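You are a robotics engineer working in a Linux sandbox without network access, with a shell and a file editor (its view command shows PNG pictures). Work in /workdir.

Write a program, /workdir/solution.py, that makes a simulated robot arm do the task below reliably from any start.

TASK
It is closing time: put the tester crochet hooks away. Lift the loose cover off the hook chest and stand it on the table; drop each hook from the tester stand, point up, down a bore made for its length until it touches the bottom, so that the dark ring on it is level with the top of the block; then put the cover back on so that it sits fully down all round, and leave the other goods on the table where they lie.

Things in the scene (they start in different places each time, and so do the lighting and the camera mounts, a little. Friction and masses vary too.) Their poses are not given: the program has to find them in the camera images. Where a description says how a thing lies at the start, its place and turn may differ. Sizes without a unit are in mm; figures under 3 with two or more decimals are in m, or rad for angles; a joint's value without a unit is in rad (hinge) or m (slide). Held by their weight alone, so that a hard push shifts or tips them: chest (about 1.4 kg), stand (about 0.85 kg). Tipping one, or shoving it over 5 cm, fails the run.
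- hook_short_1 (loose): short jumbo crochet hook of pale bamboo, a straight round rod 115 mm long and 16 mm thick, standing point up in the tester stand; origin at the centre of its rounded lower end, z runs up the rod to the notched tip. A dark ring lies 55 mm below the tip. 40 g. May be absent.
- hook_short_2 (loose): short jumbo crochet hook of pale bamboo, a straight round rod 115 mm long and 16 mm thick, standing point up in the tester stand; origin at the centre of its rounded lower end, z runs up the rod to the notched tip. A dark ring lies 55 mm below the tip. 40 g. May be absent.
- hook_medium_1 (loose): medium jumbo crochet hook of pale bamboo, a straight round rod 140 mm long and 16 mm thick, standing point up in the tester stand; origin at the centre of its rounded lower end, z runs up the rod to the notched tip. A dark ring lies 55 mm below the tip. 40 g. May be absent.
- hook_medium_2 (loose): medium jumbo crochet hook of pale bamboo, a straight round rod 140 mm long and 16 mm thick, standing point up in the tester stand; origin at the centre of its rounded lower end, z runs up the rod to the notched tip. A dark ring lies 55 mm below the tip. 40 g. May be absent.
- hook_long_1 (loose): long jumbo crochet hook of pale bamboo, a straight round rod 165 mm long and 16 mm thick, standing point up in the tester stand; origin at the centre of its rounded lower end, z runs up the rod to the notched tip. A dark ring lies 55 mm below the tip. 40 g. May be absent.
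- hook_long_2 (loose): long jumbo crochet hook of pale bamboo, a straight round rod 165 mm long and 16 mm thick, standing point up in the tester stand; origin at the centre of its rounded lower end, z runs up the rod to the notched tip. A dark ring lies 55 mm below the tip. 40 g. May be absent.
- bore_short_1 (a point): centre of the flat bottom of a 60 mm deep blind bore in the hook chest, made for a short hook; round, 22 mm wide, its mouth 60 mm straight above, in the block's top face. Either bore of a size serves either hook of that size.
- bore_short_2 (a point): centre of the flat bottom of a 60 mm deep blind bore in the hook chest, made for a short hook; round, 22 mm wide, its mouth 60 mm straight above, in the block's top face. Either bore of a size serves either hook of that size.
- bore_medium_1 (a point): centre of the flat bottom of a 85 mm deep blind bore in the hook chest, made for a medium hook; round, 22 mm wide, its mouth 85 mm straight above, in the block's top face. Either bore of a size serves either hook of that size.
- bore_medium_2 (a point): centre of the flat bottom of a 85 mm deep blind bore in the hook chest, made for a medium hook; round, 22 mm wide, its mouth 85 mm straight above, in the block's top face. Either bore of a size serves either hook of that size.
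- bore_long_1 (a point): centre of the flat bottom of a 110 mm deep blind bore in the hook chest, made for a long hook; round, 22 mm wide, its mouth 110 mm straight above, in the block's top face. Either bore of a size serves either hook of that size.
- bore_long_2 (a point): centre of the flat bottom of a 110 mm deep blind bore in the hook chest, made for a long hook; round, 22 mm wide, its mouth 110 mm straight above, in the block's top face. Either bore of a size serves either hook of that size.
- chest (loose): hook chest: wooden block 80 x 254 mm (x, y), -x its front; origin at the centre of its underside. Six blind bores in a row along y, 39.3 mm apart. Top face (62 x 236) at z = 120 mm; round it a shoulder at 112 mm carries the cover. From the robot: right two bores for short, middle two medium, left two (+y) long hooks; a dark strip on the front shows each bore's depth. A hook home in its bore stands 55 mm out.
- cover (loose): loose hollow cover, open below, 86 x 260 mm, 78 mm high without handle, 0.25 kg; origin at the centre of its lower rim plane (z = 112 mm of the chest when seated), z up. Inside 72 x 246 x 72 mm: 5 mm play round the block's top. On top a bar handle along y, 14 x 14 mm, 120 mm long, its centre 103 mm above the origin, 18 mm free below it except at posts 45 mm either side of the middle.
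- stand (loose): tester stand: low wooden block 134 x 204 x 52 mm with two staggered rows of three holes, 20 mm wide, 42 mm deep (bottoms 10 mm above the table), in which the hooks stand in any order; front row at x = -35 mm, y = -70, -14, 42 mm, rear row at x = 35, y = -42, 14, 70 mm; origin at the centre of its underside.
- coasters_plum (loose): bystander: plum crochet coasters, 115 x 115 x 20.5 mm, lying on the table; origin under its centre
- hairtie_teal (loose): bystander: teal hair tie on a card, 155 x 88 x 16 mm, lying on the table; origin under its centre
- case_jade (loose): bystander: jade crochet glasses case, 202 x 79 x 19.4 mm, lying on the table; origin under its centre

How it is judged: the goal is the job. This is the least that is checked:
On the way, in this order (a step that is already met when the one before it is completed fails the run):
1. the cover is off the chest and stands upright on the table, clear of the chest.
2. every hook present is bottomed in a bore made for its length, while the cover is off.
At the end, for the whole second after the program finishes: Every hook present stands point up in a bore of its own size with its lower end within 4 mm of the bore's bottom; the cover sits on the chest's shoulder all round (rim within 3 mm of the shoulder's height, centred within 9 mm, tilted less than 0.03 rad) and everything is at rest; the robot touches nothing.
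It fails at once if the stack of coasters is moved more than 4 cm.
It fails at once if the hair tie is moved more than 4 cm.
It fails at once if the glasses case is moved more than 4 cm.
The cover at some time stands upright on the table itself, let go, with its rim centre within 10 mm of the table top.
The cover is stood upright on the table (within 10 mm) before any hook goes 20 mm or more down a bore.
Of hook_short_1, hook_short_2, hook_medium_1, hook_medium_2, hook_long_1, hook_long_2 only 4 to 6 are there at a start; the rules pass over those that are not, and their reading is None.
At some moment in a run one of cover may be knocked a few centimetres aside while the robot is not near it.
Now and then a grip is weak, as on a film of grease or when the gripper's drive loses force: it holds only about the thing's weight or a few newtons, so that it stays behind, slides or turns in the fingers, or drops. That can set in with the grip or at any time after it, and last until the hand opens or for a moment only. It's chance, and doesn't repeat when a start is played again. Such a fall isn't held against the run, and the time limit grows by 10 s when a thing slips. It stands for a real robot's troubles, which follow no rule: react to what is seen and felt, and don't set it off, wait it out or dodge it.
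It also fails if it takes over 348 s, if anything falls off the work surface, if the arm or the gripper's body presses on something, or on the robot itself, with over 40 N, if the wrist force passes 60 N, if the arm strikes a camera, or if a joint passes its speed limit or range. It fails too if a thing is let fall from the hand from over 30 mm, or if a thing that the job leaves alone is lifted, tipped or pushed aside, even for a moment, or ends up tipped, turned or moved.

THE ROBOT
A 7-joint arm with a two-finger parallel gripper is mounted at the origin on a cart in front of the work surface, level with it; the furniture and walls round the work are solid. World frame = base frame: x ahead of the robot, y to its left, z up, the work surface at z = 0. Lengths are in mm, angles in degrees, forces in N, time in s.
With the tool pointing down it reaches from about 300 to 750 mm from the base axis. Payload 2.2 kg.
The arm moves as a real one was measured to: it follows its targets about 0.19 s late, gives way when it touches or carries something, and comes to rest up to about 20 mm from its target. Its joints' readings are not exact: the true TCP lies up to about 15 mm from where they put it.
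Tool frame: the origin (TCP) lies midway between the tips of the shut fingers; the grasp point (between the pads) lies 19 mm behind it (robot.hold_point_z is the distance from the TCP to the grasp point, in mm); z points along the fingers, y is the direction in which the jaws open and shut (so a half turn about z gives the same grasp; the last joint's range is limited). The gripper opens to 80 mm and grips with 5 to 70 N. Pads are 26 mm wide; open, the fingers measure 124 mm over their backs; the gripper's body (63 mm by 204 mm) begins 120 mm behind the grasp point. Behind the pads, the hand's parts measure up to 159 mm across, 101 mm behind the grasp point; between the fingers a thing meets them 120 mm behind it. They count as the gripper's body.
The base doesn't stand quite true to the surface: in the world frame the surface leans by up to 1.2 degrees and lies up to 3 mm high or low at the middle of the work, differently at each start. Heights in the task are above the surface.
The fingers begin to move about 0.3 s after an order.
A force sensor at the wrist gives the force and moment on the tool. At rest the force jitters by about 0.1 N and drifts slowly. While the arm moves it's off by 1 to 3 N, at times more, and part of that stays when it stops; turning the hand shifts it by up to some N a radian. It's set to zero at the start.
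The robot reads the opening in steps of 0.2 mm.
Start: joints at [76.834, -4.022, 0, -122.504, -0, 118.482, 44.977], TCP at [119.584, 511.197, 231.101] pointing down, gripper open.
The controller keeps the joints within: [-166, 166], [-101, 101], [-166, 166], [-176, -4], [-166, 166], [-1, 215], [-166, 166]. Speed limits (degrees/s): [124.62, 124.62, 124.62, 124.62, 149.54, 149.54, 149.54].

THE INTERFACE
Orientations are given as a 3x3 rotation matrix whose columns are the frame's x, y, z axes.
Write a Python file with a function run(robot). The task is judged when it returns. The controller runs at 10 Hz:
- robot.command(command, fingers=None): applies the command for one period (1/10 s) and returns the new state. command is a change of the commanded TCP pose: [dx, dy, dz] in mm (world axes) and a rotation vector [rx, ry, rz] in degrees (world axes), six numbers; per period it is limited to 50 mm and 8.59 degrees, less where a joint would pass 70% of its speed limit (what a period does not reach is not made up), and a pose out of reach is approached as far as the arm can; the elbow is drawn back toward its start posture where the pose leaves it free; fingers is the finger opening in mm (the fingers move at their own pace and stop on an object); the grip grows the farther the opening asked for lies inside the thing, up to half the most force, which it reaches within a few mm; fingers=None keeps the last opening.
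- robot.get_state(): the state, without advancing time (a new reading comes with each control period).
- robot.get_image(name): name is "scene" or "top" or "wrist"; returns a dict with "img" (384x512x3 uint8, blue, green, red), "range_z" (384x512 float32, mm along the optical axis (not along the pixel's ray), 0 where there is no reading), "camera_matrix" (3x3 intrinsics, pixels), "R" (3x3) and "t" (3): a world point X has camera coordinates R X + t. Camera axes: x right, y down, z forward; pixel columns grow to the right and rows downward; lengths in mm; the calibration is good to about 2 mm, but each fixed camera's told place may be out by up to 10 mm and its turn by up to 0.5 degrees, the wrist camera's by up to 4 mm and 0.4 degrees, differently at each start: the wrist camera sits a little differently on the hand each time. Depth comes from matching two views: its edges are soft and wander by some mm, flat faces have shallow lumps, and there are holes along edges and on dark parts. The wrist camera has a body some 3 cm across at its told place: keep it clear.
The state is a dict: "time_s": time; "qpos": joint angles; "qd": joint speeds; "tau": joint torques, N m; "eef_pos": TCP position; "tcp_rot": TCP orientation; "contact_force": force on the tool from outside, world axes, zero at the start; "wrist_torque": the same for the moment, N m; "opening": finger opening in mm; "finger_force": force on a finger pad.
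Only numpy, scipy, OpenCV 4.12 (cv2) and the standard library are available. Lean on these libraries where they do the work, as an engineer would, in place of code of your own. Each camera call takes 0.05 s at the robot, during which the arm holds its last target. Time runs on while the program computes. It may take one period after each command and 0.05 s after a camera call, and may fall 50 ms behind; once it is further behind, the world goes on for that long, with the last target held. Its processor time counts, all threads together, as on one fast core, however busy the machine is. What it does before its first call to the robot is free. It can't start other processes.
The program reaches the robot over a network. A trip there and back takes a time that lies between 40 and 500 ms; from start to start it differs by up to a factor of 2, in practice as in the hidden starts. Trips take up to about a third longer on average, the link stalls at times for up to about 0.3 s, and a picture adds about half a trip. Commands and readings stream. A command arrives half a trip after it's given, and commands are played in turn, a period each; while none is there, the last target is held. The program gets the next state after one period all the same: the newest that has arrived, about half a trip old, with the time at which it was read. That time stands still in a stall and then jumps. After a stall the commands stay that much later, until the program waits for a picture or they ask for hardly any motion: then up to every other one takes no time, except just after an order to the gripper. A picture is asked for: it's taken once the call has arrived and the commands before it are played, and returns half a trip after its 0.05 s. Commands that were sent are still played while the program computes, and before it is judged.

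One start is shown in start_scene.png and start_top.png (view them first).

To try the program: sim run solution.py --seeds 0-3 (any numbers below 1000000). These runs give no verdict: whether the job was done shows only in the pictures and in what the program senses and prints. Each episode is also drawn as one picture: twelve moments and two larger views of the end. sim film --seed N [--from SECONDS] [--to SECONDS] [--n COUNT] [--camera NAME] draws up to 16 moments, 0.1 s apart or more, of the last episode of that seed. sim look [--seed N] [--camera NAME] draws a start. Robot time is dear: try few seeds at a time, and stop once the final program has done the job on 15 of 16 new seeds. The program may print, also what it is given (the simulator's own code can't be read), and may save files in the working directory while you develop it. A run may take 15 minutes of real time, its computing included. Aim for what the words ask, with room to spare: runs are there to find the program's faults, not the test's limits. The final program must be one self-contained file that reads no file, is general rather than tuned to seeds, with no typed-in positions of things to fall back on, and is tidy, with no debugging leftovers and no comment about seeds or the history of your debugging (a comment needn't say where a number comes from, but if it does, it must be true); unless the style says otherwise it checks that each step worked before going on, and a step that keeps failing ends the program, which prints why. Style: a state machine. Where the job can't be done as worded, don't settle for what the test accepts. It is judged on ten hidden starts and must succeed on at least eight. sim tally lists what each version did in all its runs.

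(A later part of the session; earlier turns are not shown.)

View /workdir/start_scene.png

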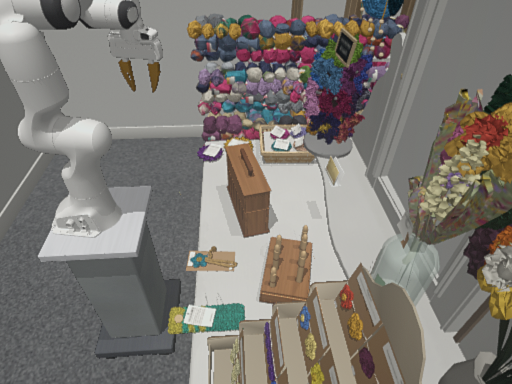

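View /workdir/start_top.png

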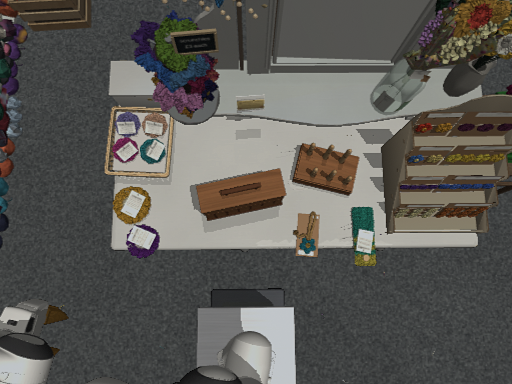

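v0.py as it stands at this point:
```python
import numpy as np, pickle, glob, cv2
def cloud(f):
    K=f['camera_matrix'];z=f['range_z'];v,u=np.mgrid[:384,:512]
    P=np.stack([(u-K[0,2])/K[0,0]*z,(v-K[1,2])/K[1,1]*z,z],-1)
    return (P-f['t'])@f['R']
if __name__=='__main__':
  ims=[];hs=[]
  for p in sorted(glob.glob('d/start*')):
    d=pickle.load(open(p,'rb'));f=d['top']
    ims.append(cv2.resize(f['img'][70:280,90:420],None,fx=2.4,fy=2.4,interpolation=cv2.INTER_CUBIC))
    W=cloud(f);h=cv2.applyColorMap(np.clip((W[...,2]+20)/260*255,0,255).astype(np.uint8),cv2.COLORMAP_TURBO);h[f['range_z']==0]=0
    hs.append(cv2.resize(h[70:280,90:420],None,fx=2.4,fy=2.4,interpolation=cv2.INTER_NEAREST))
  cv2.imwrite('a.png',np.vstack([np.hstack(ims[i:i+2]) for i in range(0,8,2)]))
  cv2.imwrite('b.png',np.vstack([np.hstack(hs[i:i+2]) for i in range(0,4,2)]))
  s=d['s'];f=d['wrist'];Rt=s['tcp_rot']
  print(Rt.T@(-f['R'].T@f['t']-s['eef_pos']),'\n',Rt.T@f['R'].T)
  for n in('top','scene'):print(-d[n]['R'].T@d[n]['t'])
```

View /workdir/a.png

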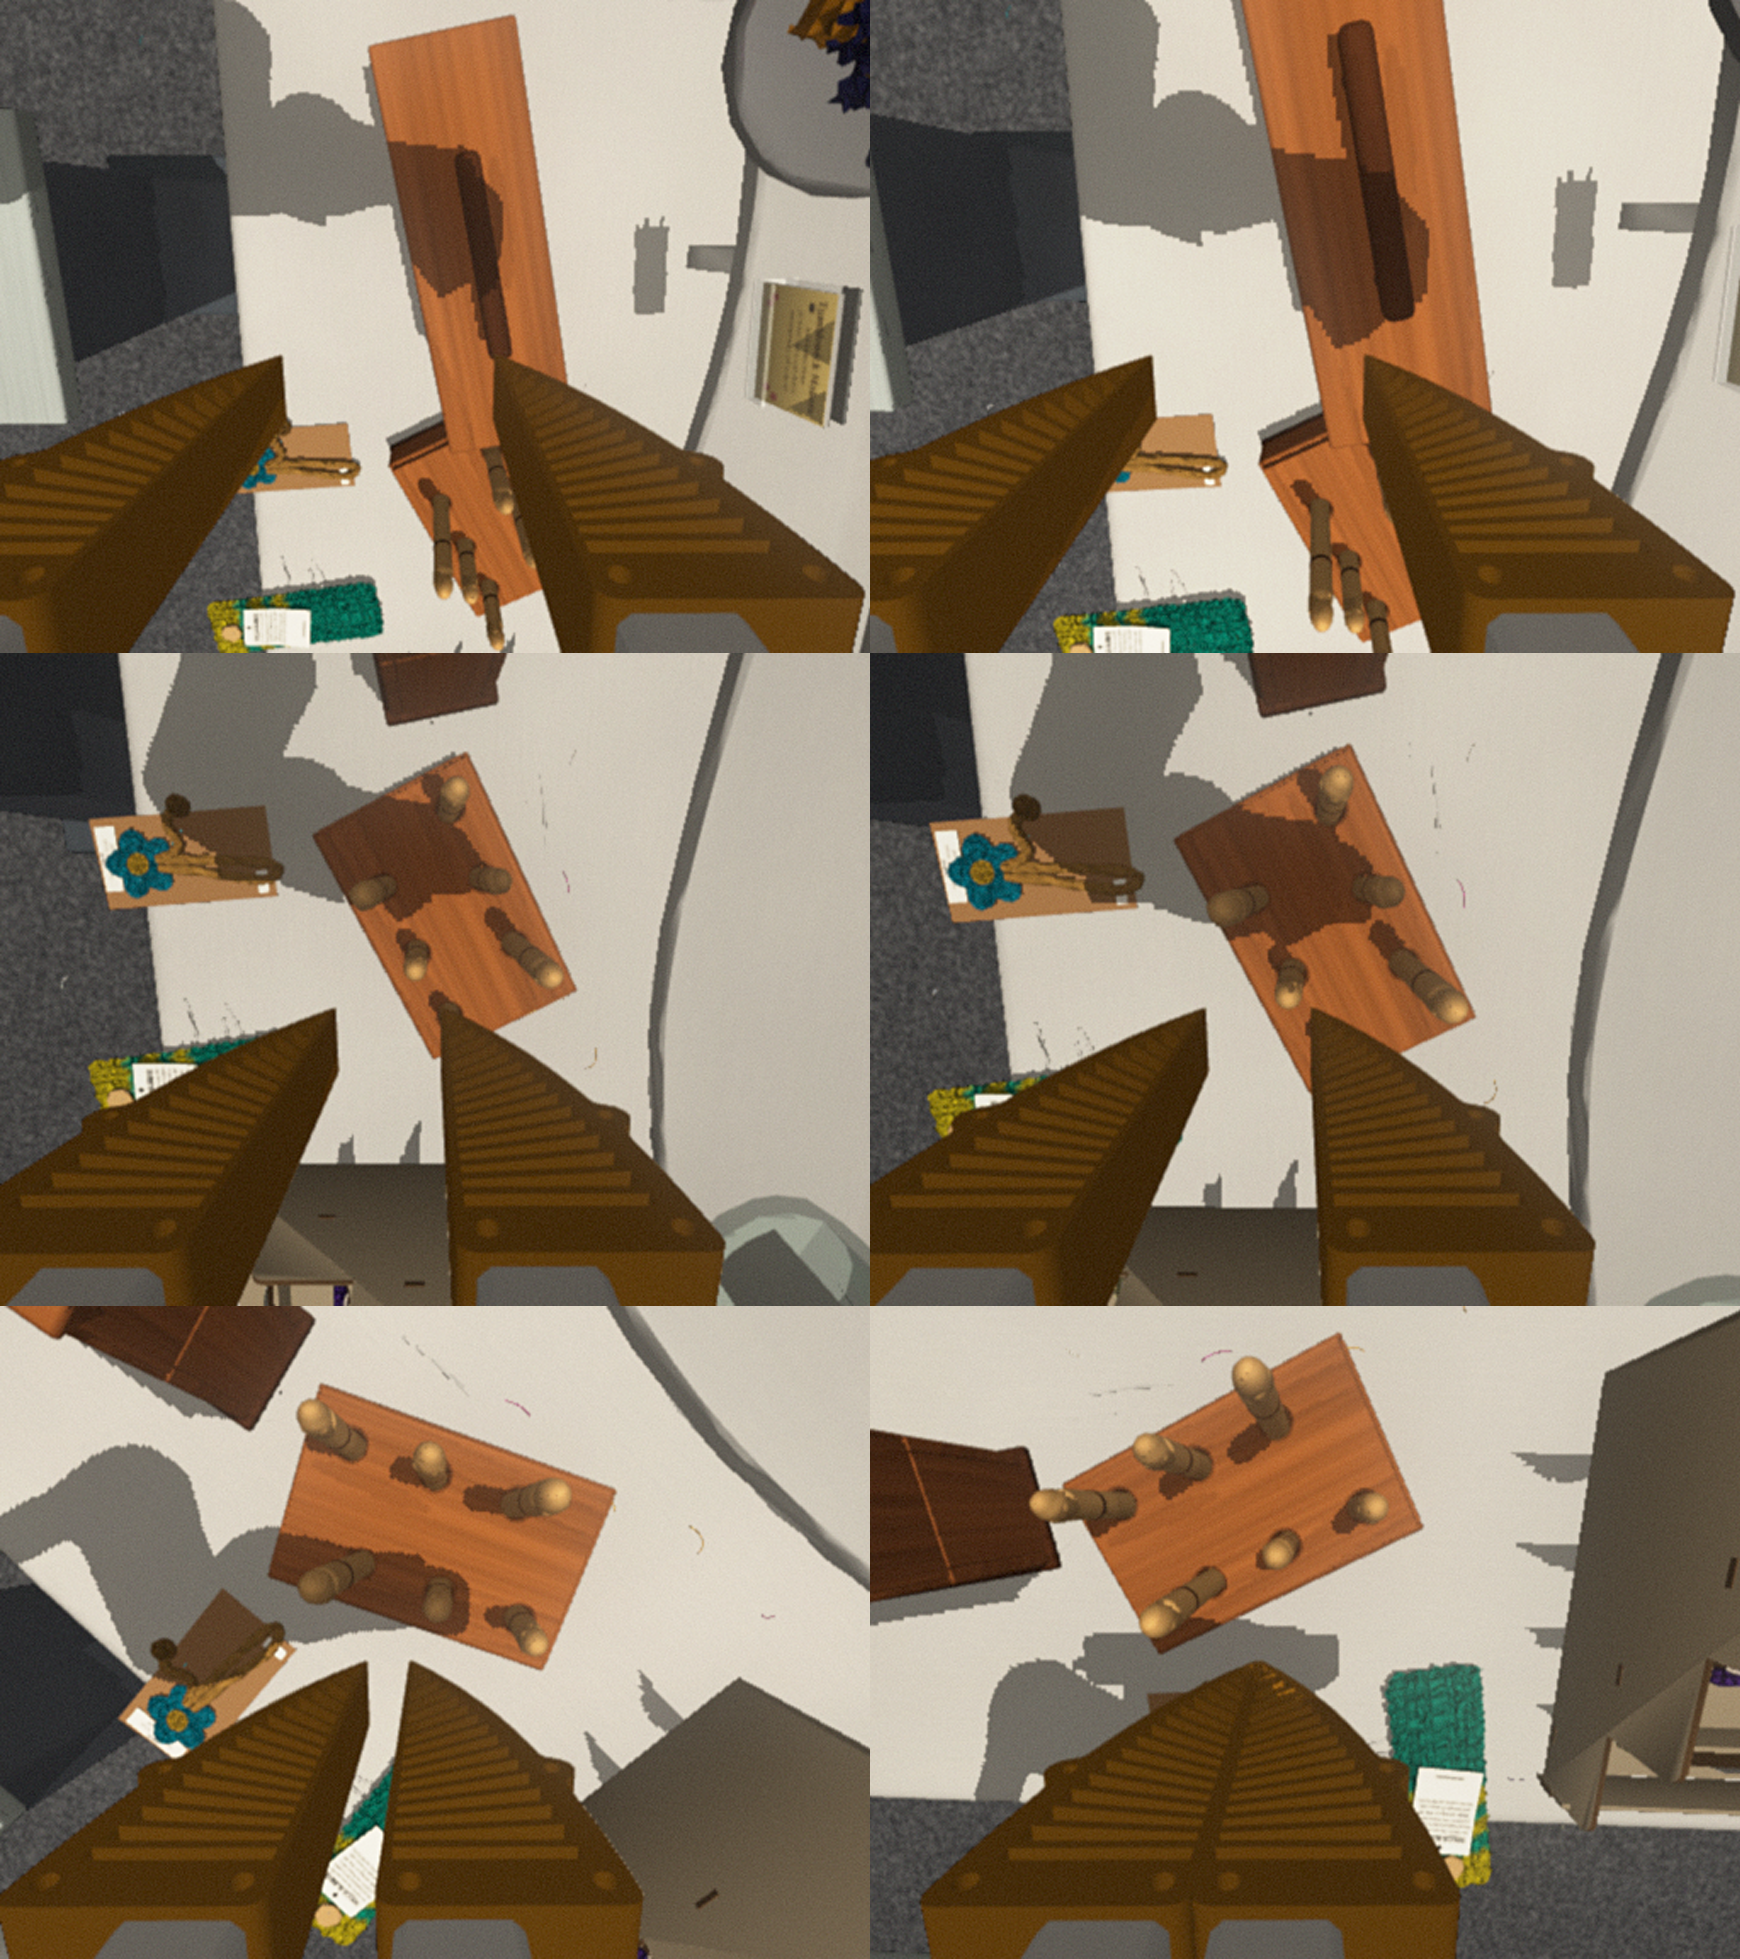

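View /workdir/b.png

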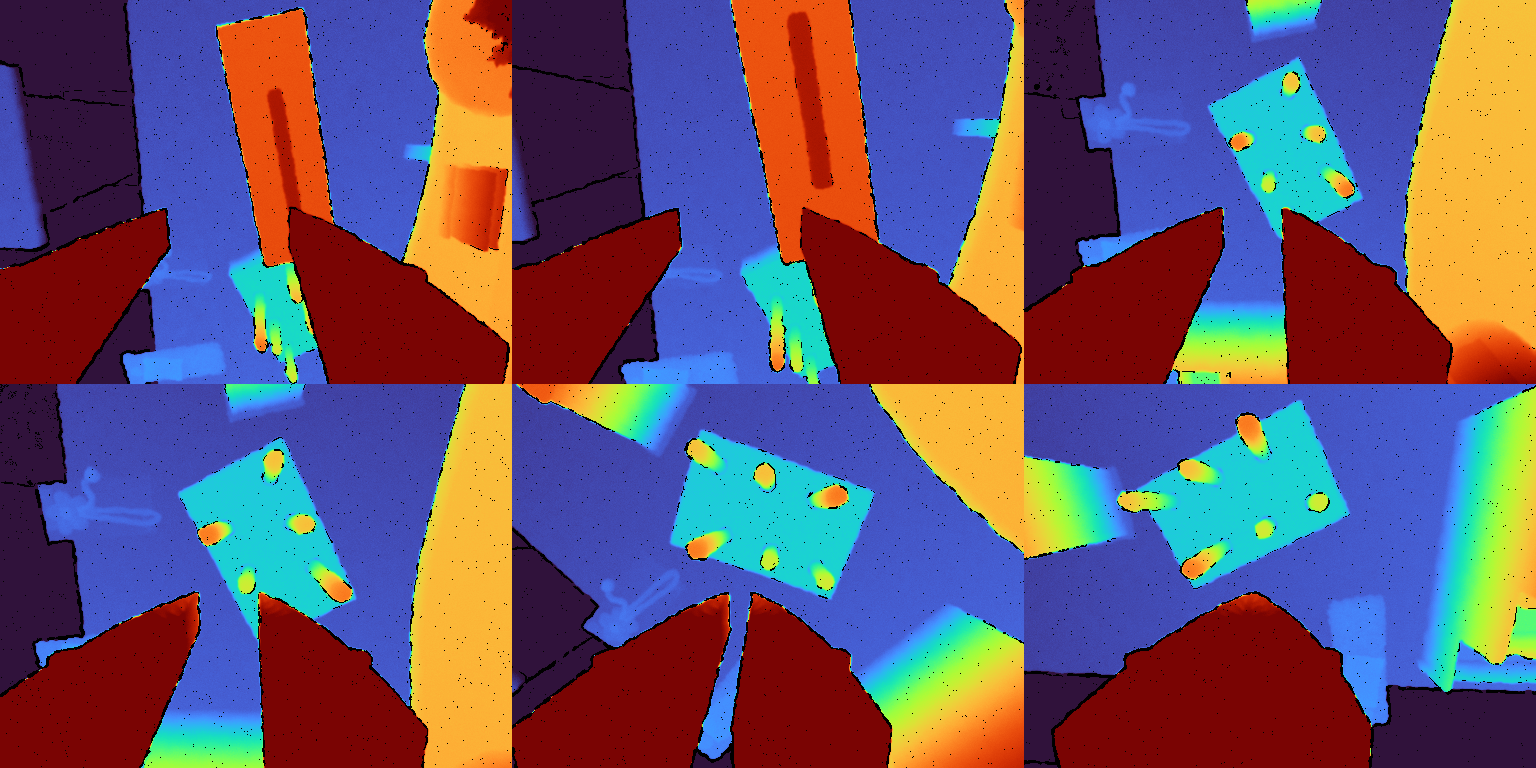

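```bash
cd /workdir; cat > cap2.py <<'E'
import numpy as np, pickle, time
from scipy.spatial.transform import Rotation as Ro
def down(yaw):
    a=np.radians(yaw+90);return np.array([[np.cos(a),np.sin(a),0],[np.sin(a),-np.cos(a),0],[0,0,-1.]])
def run(robot):
    s=robot.get_state();log=[]
    C={'p':np.array([119.584,511.197,231.101]),'R':down(76.834-44.977+45-90)}
    def step(dp,dr,f=None):
        s=robot.command(np.r_[dp,dr],f);C['p']=C['p']+dp;C['R']=Ro.from_rotvec(dr,degrees=True).as_matrix()@C['R'];log.append((C['p'],C['R'],s));return s
    def mv(p,R,v=250,w=15,f=None,wv=60):
        d=np.array(p)-C['p'];r=Ro.from_matrix(R@C['R'].T).as_rotvec(degrees=True)
        n=int(max(np.linalg.norm(d)/v*15,np.linalg.norm(r)/wv*15,3));k=np.diff((1-np.cos(np.linspace(0,np.pi,n+1)))/2)
        for a in k:step(d*a,r*a,f)
        for i in range(w):step(np.zeros(3),np.zeros(3),f)
    mv([300,400,330],down(0),w=0)
    rng=np.random.default_rng(0)
    for c in([520,20,310],[580,-270,260]):
        mv(c,down(0),w=25)
        for i in range(14):
            mv(np.array(c)+rng.uniform(-30,30,3),Ro.from_rotvec(rng.uniform(-5,5,3)*(i%3>0),degrees=True).as_matrix()@down(0),v=40,wv=8,w=8)
    pickle.dump(log,open('d/ident.pkl','wb'))
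E
sim run cap2.py --seeds 2
cat > v3.py <<'E'
from v0 import *
from scipy.spatial.transform import Rotation as Ro
np.set_printoptions(precision=3,suppress=True,linewidth=200)
A=[0,0,0,82.5,-82.5,0,88];D=[333,0,316,0,384,0,0];AL=np.radians([0,-90,90,90,-90,90,90])
def fk(q):
    T=np.eye(4);fr=[]
    for a,d,al,t in zip(A,D,AL,np.radians(q)):
        ca,sa,c,s=np.cos(al),np.sin(al),np.cos(t),np.sin(t)
        T=T@np.array([[c,-s,0,a],[s*ca,c*ca,-sa,-d*sa],[s*sa,c*sa,ca,d*ca],[0,0,0,1]]);fr.append(T)
    return fr
def jac(q,p):
    return np.array([np.r_[np.cross(T[:3,2],p-T[:3,3])*np.pi/180,T[:3,2]] for T in fk(q)]).T
if __name__=='__main__':
    log=pickle.load(open('d/ident.pkl','rb'))
    for i in(0,100,600):
        s=log[i][2];T=fk(s['qpos'])[-1];print(T[:3,:3].T@(s['eef_pos']-T[:3,3]),Ro.from_matrix(T[:3,:3].T@s['tcp_rot']).as_rotvec(degrees=True),s['qpos'])
    q=np.array([l[2]['qpos'] for l in log]);qd=np.gradient(q,axis=0)*10
    E=np.array([np.r_[c-s['eef_pos'],Ro.from_matrix(R@s['tcp_rot'].T).as_rotvec(degrees=True)] for c,R,s in log])
    J=np.array([jac(s['qpos'],s['eef_pos']) for _,_,s in log])
    # error in joint space with joint 3 left out
    eq=np.array([np.linalg.solve(j[:,[0,1,3,4,5,6]],e) for j,e in zip(J,E)])
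    import matplotlib;matplotlib.use('Agg');import matplotlib.pyplot as plt
    f,ax=plt.subplots(7,2,figsize=(18,14),width_ratios=[3,1])
    for k,j in enumerate([0,1,3,4,5,6]):
        ax[k,0].plot(eq[:,k]);ax[k,0].plot(qd[:,j]*.3);ax[k,0].set_ylim(-3,3);ax[k,0].grid();ax[k,1].plot(qd[60:,j],eq[60:,k],'.',ms=2);ax[k,1].set_xlim(-8,8);ax[k,1].set_ylim(-4,4);ax[k,1].grid()
    ax[6,0].plot(q[:,2]);plt.tight_layout();plt.savefig('a.png')
    ims=[cv2.resize(pickle.load(open(p,'rb'))['wrist']['img'][190:270,140:320],None,fx=4,fy=4,interpolation=cv2.INTER_CUBIC) for p in sorted(glob.glob('d/start*'))]
    cv2.imwrite('b.png',np.vstack([np.hstack(ims[i:i+2]) for i in range(0,8,2)]))
E
python3 v3.py
```

View /workdir/a.png

View /workdir/b.png

```text
seed 2: ran (82.43 s)
  peaks (forces smoothed over 0.04 s; joint_speed as a share of its limit): {'wrist_N': 1.11, 'joint_speed': 0.26}
seed 2 drawn, picture: /workdir/pics/film_11_2.png
1 run
[ -0.   -0.  312.3] [  0.     -0.    -44.977] [  76.834   -3.849   -0.001 -122.594   -0.     118.464   44.977]
[  0.   -0.  312.3] [  0.      0.    -44.977] [   5.577   -4.35    -4.177 -111.477    3.155  105.028  -40.541]
[  0.   -0.  312.3] [  0.      0.    -44.977] [-22.132  15.794  -0.08  -90.055  -4.27  104.873 -61.739]
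Traceback (most recent call last):
  File "/workdir/v3.py", line 22, in <module>
    import matplotlib;matplotlib.use('Agg');import matplotlib.pyplot as plt
    ^^^^^^^^^^^^^^^^^
ModuleNotFoundError: No module named 'matplotlib'
```

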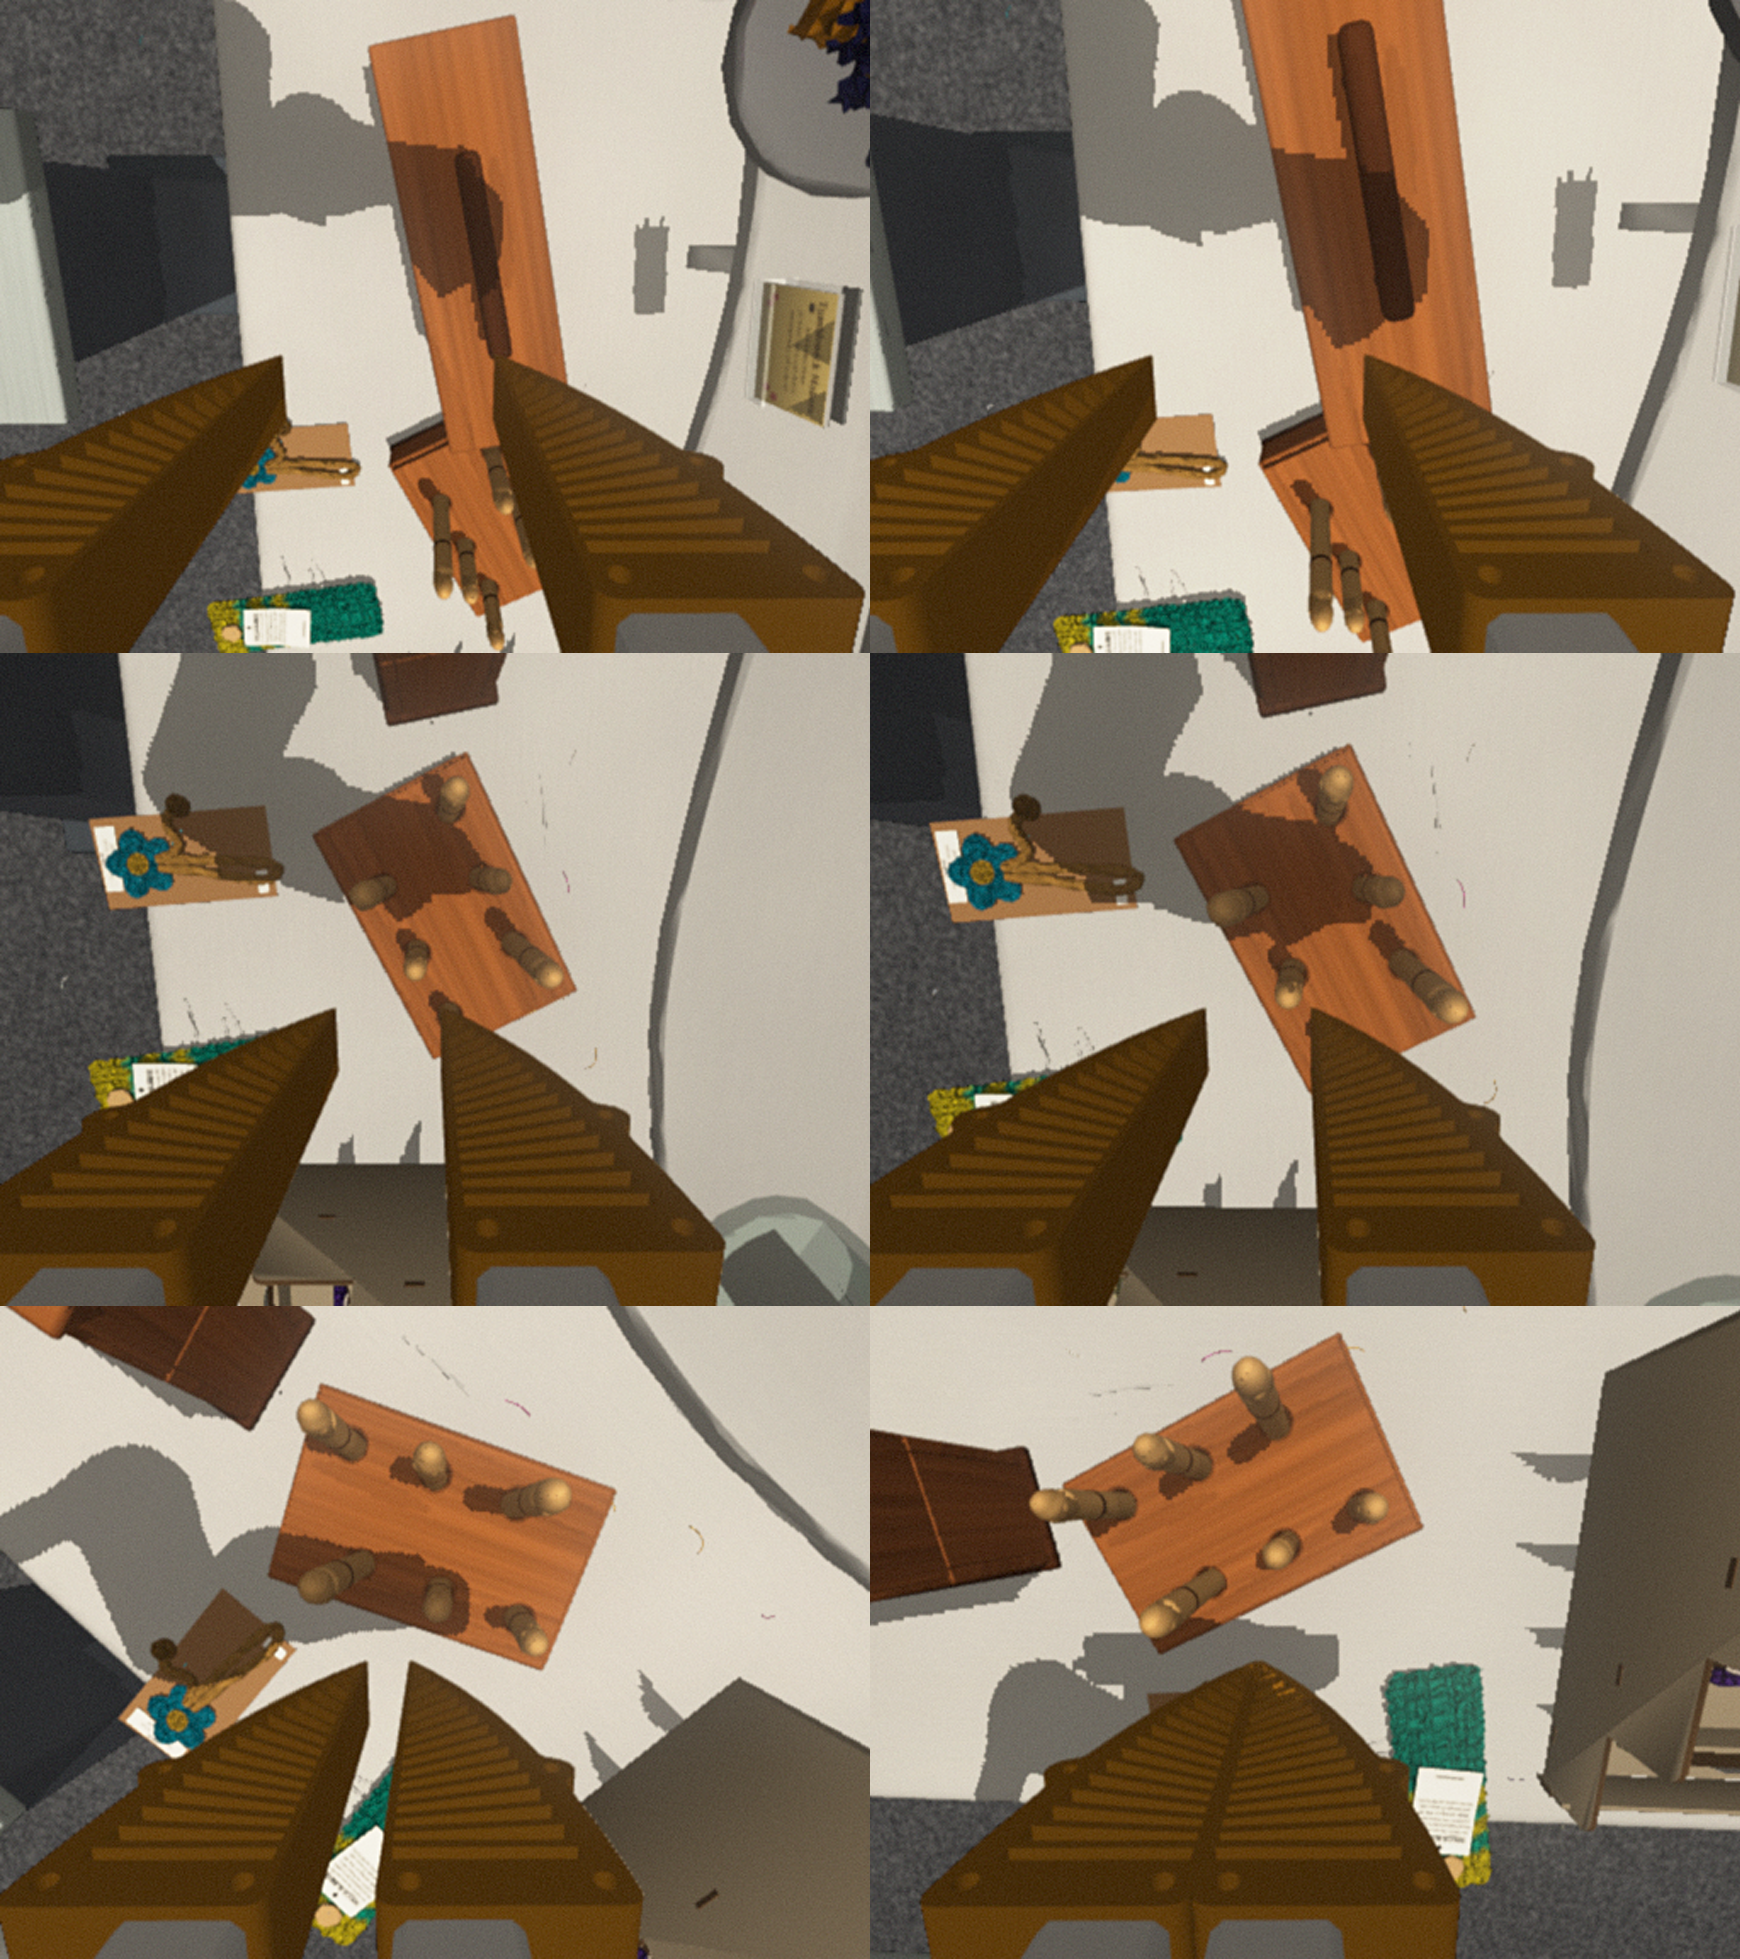

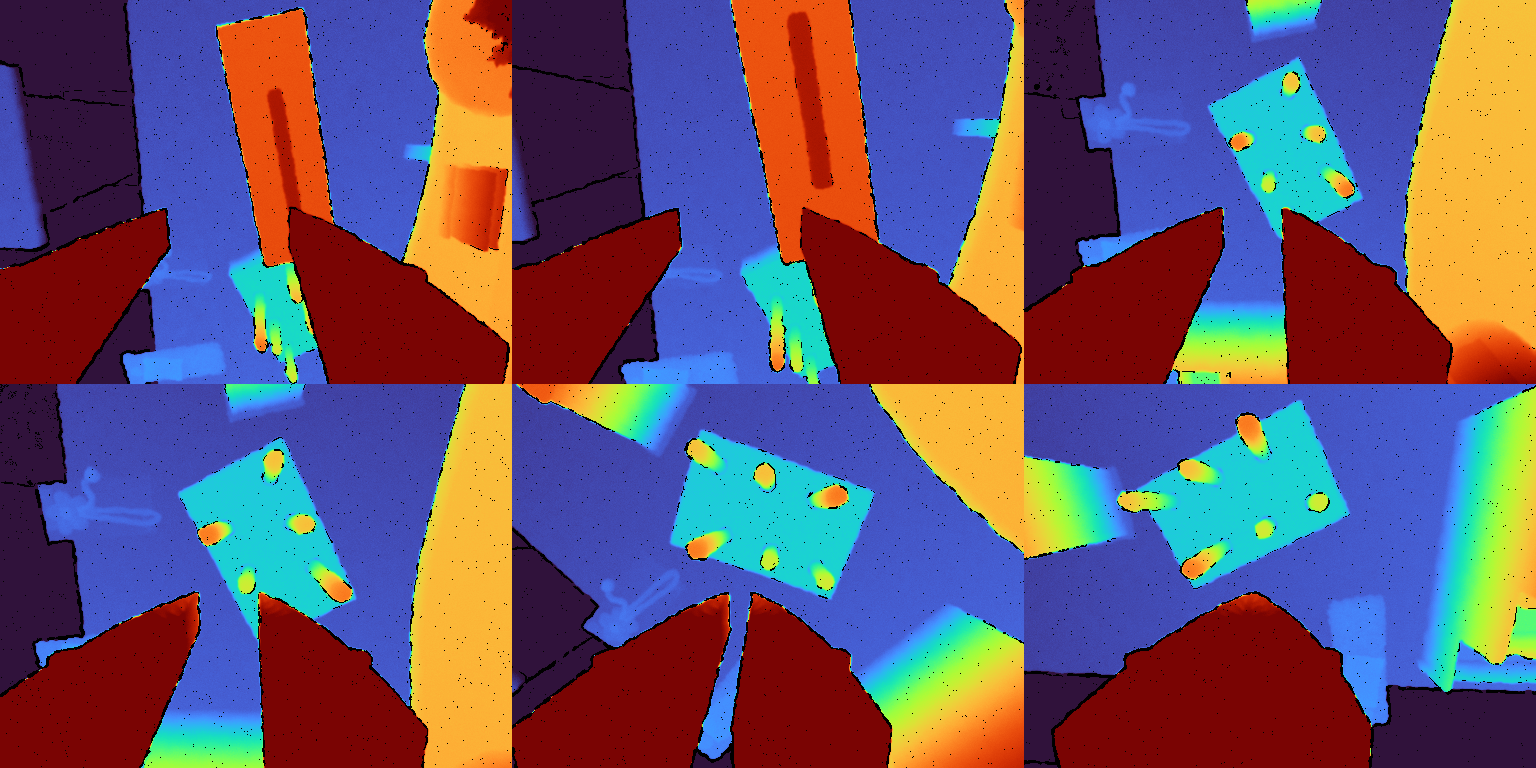

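```bash
cd /workdir; python3 - <<'E'
s=open('v3.py').read()
i=s.index("    import matplotlib");j=s.index("    ims=[")
s=s[:i]+'''    im=np.full((1200,1900,3),255,np.uint8)
    for k,j in enumerate([0,1,3,4,5,6]):
        y0=100+200*k
        for g in(-2,-1,0,1,2):cv2.line(im,(0,y0-40*g),(1900,y0-40*g),(150,)*3 if g==0 else (225,)*3)
        for y,c in((eq[:,k],(200,0,0)),(qd[:,j]*.3,(0,120,255))):cv2.polylines(im,[np.int32(np.c_[np.arange(len(y))*1.8,y0-40*np.clip(y,-2.4,2.4)])],False,c)
        for a,b in zip(qd[60:,j],eq[60:,k]):
            if abs(a)<8 and abs(b)<2.5:cv2.circle(im,(int(1700+a*24),int(y0-40*b)),1,(0,0,0))
    cv2.imwrite('a.png',im);print(q[::40,2])
'''+s[j:]
open('v3.py','w').write(s)
E
python3 v3.py
```

View /workdir/a.png

View /workdir/b.png

```text
[ -0.   -0.  312.3] [  0.     -0.    -44.977] [  76.834   -3.849   -0.001 -122.594   -0.     118.464   44.977]
[  0.   -0.  312.3] [  0.      0.    -44.977] [   5.577   -4.35    -4.177 -111.477    3.155  105.028  -40.541]
[  0.   -0.  312.3] [  0.      0.    -44.977] [-22.132  15.794  -0.08  -90.055  -4.27  104.873 -61.739]
[ -0.001 -25.43   -7.732  -2.741  -1.039  -1.444   1.441  -1.772  -1.496   2.811  -0.724  -7.653  -1.73   -0.658   0.441  -0.08   -0.99   -0.543  -0.084  -0.04    0.757]
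```

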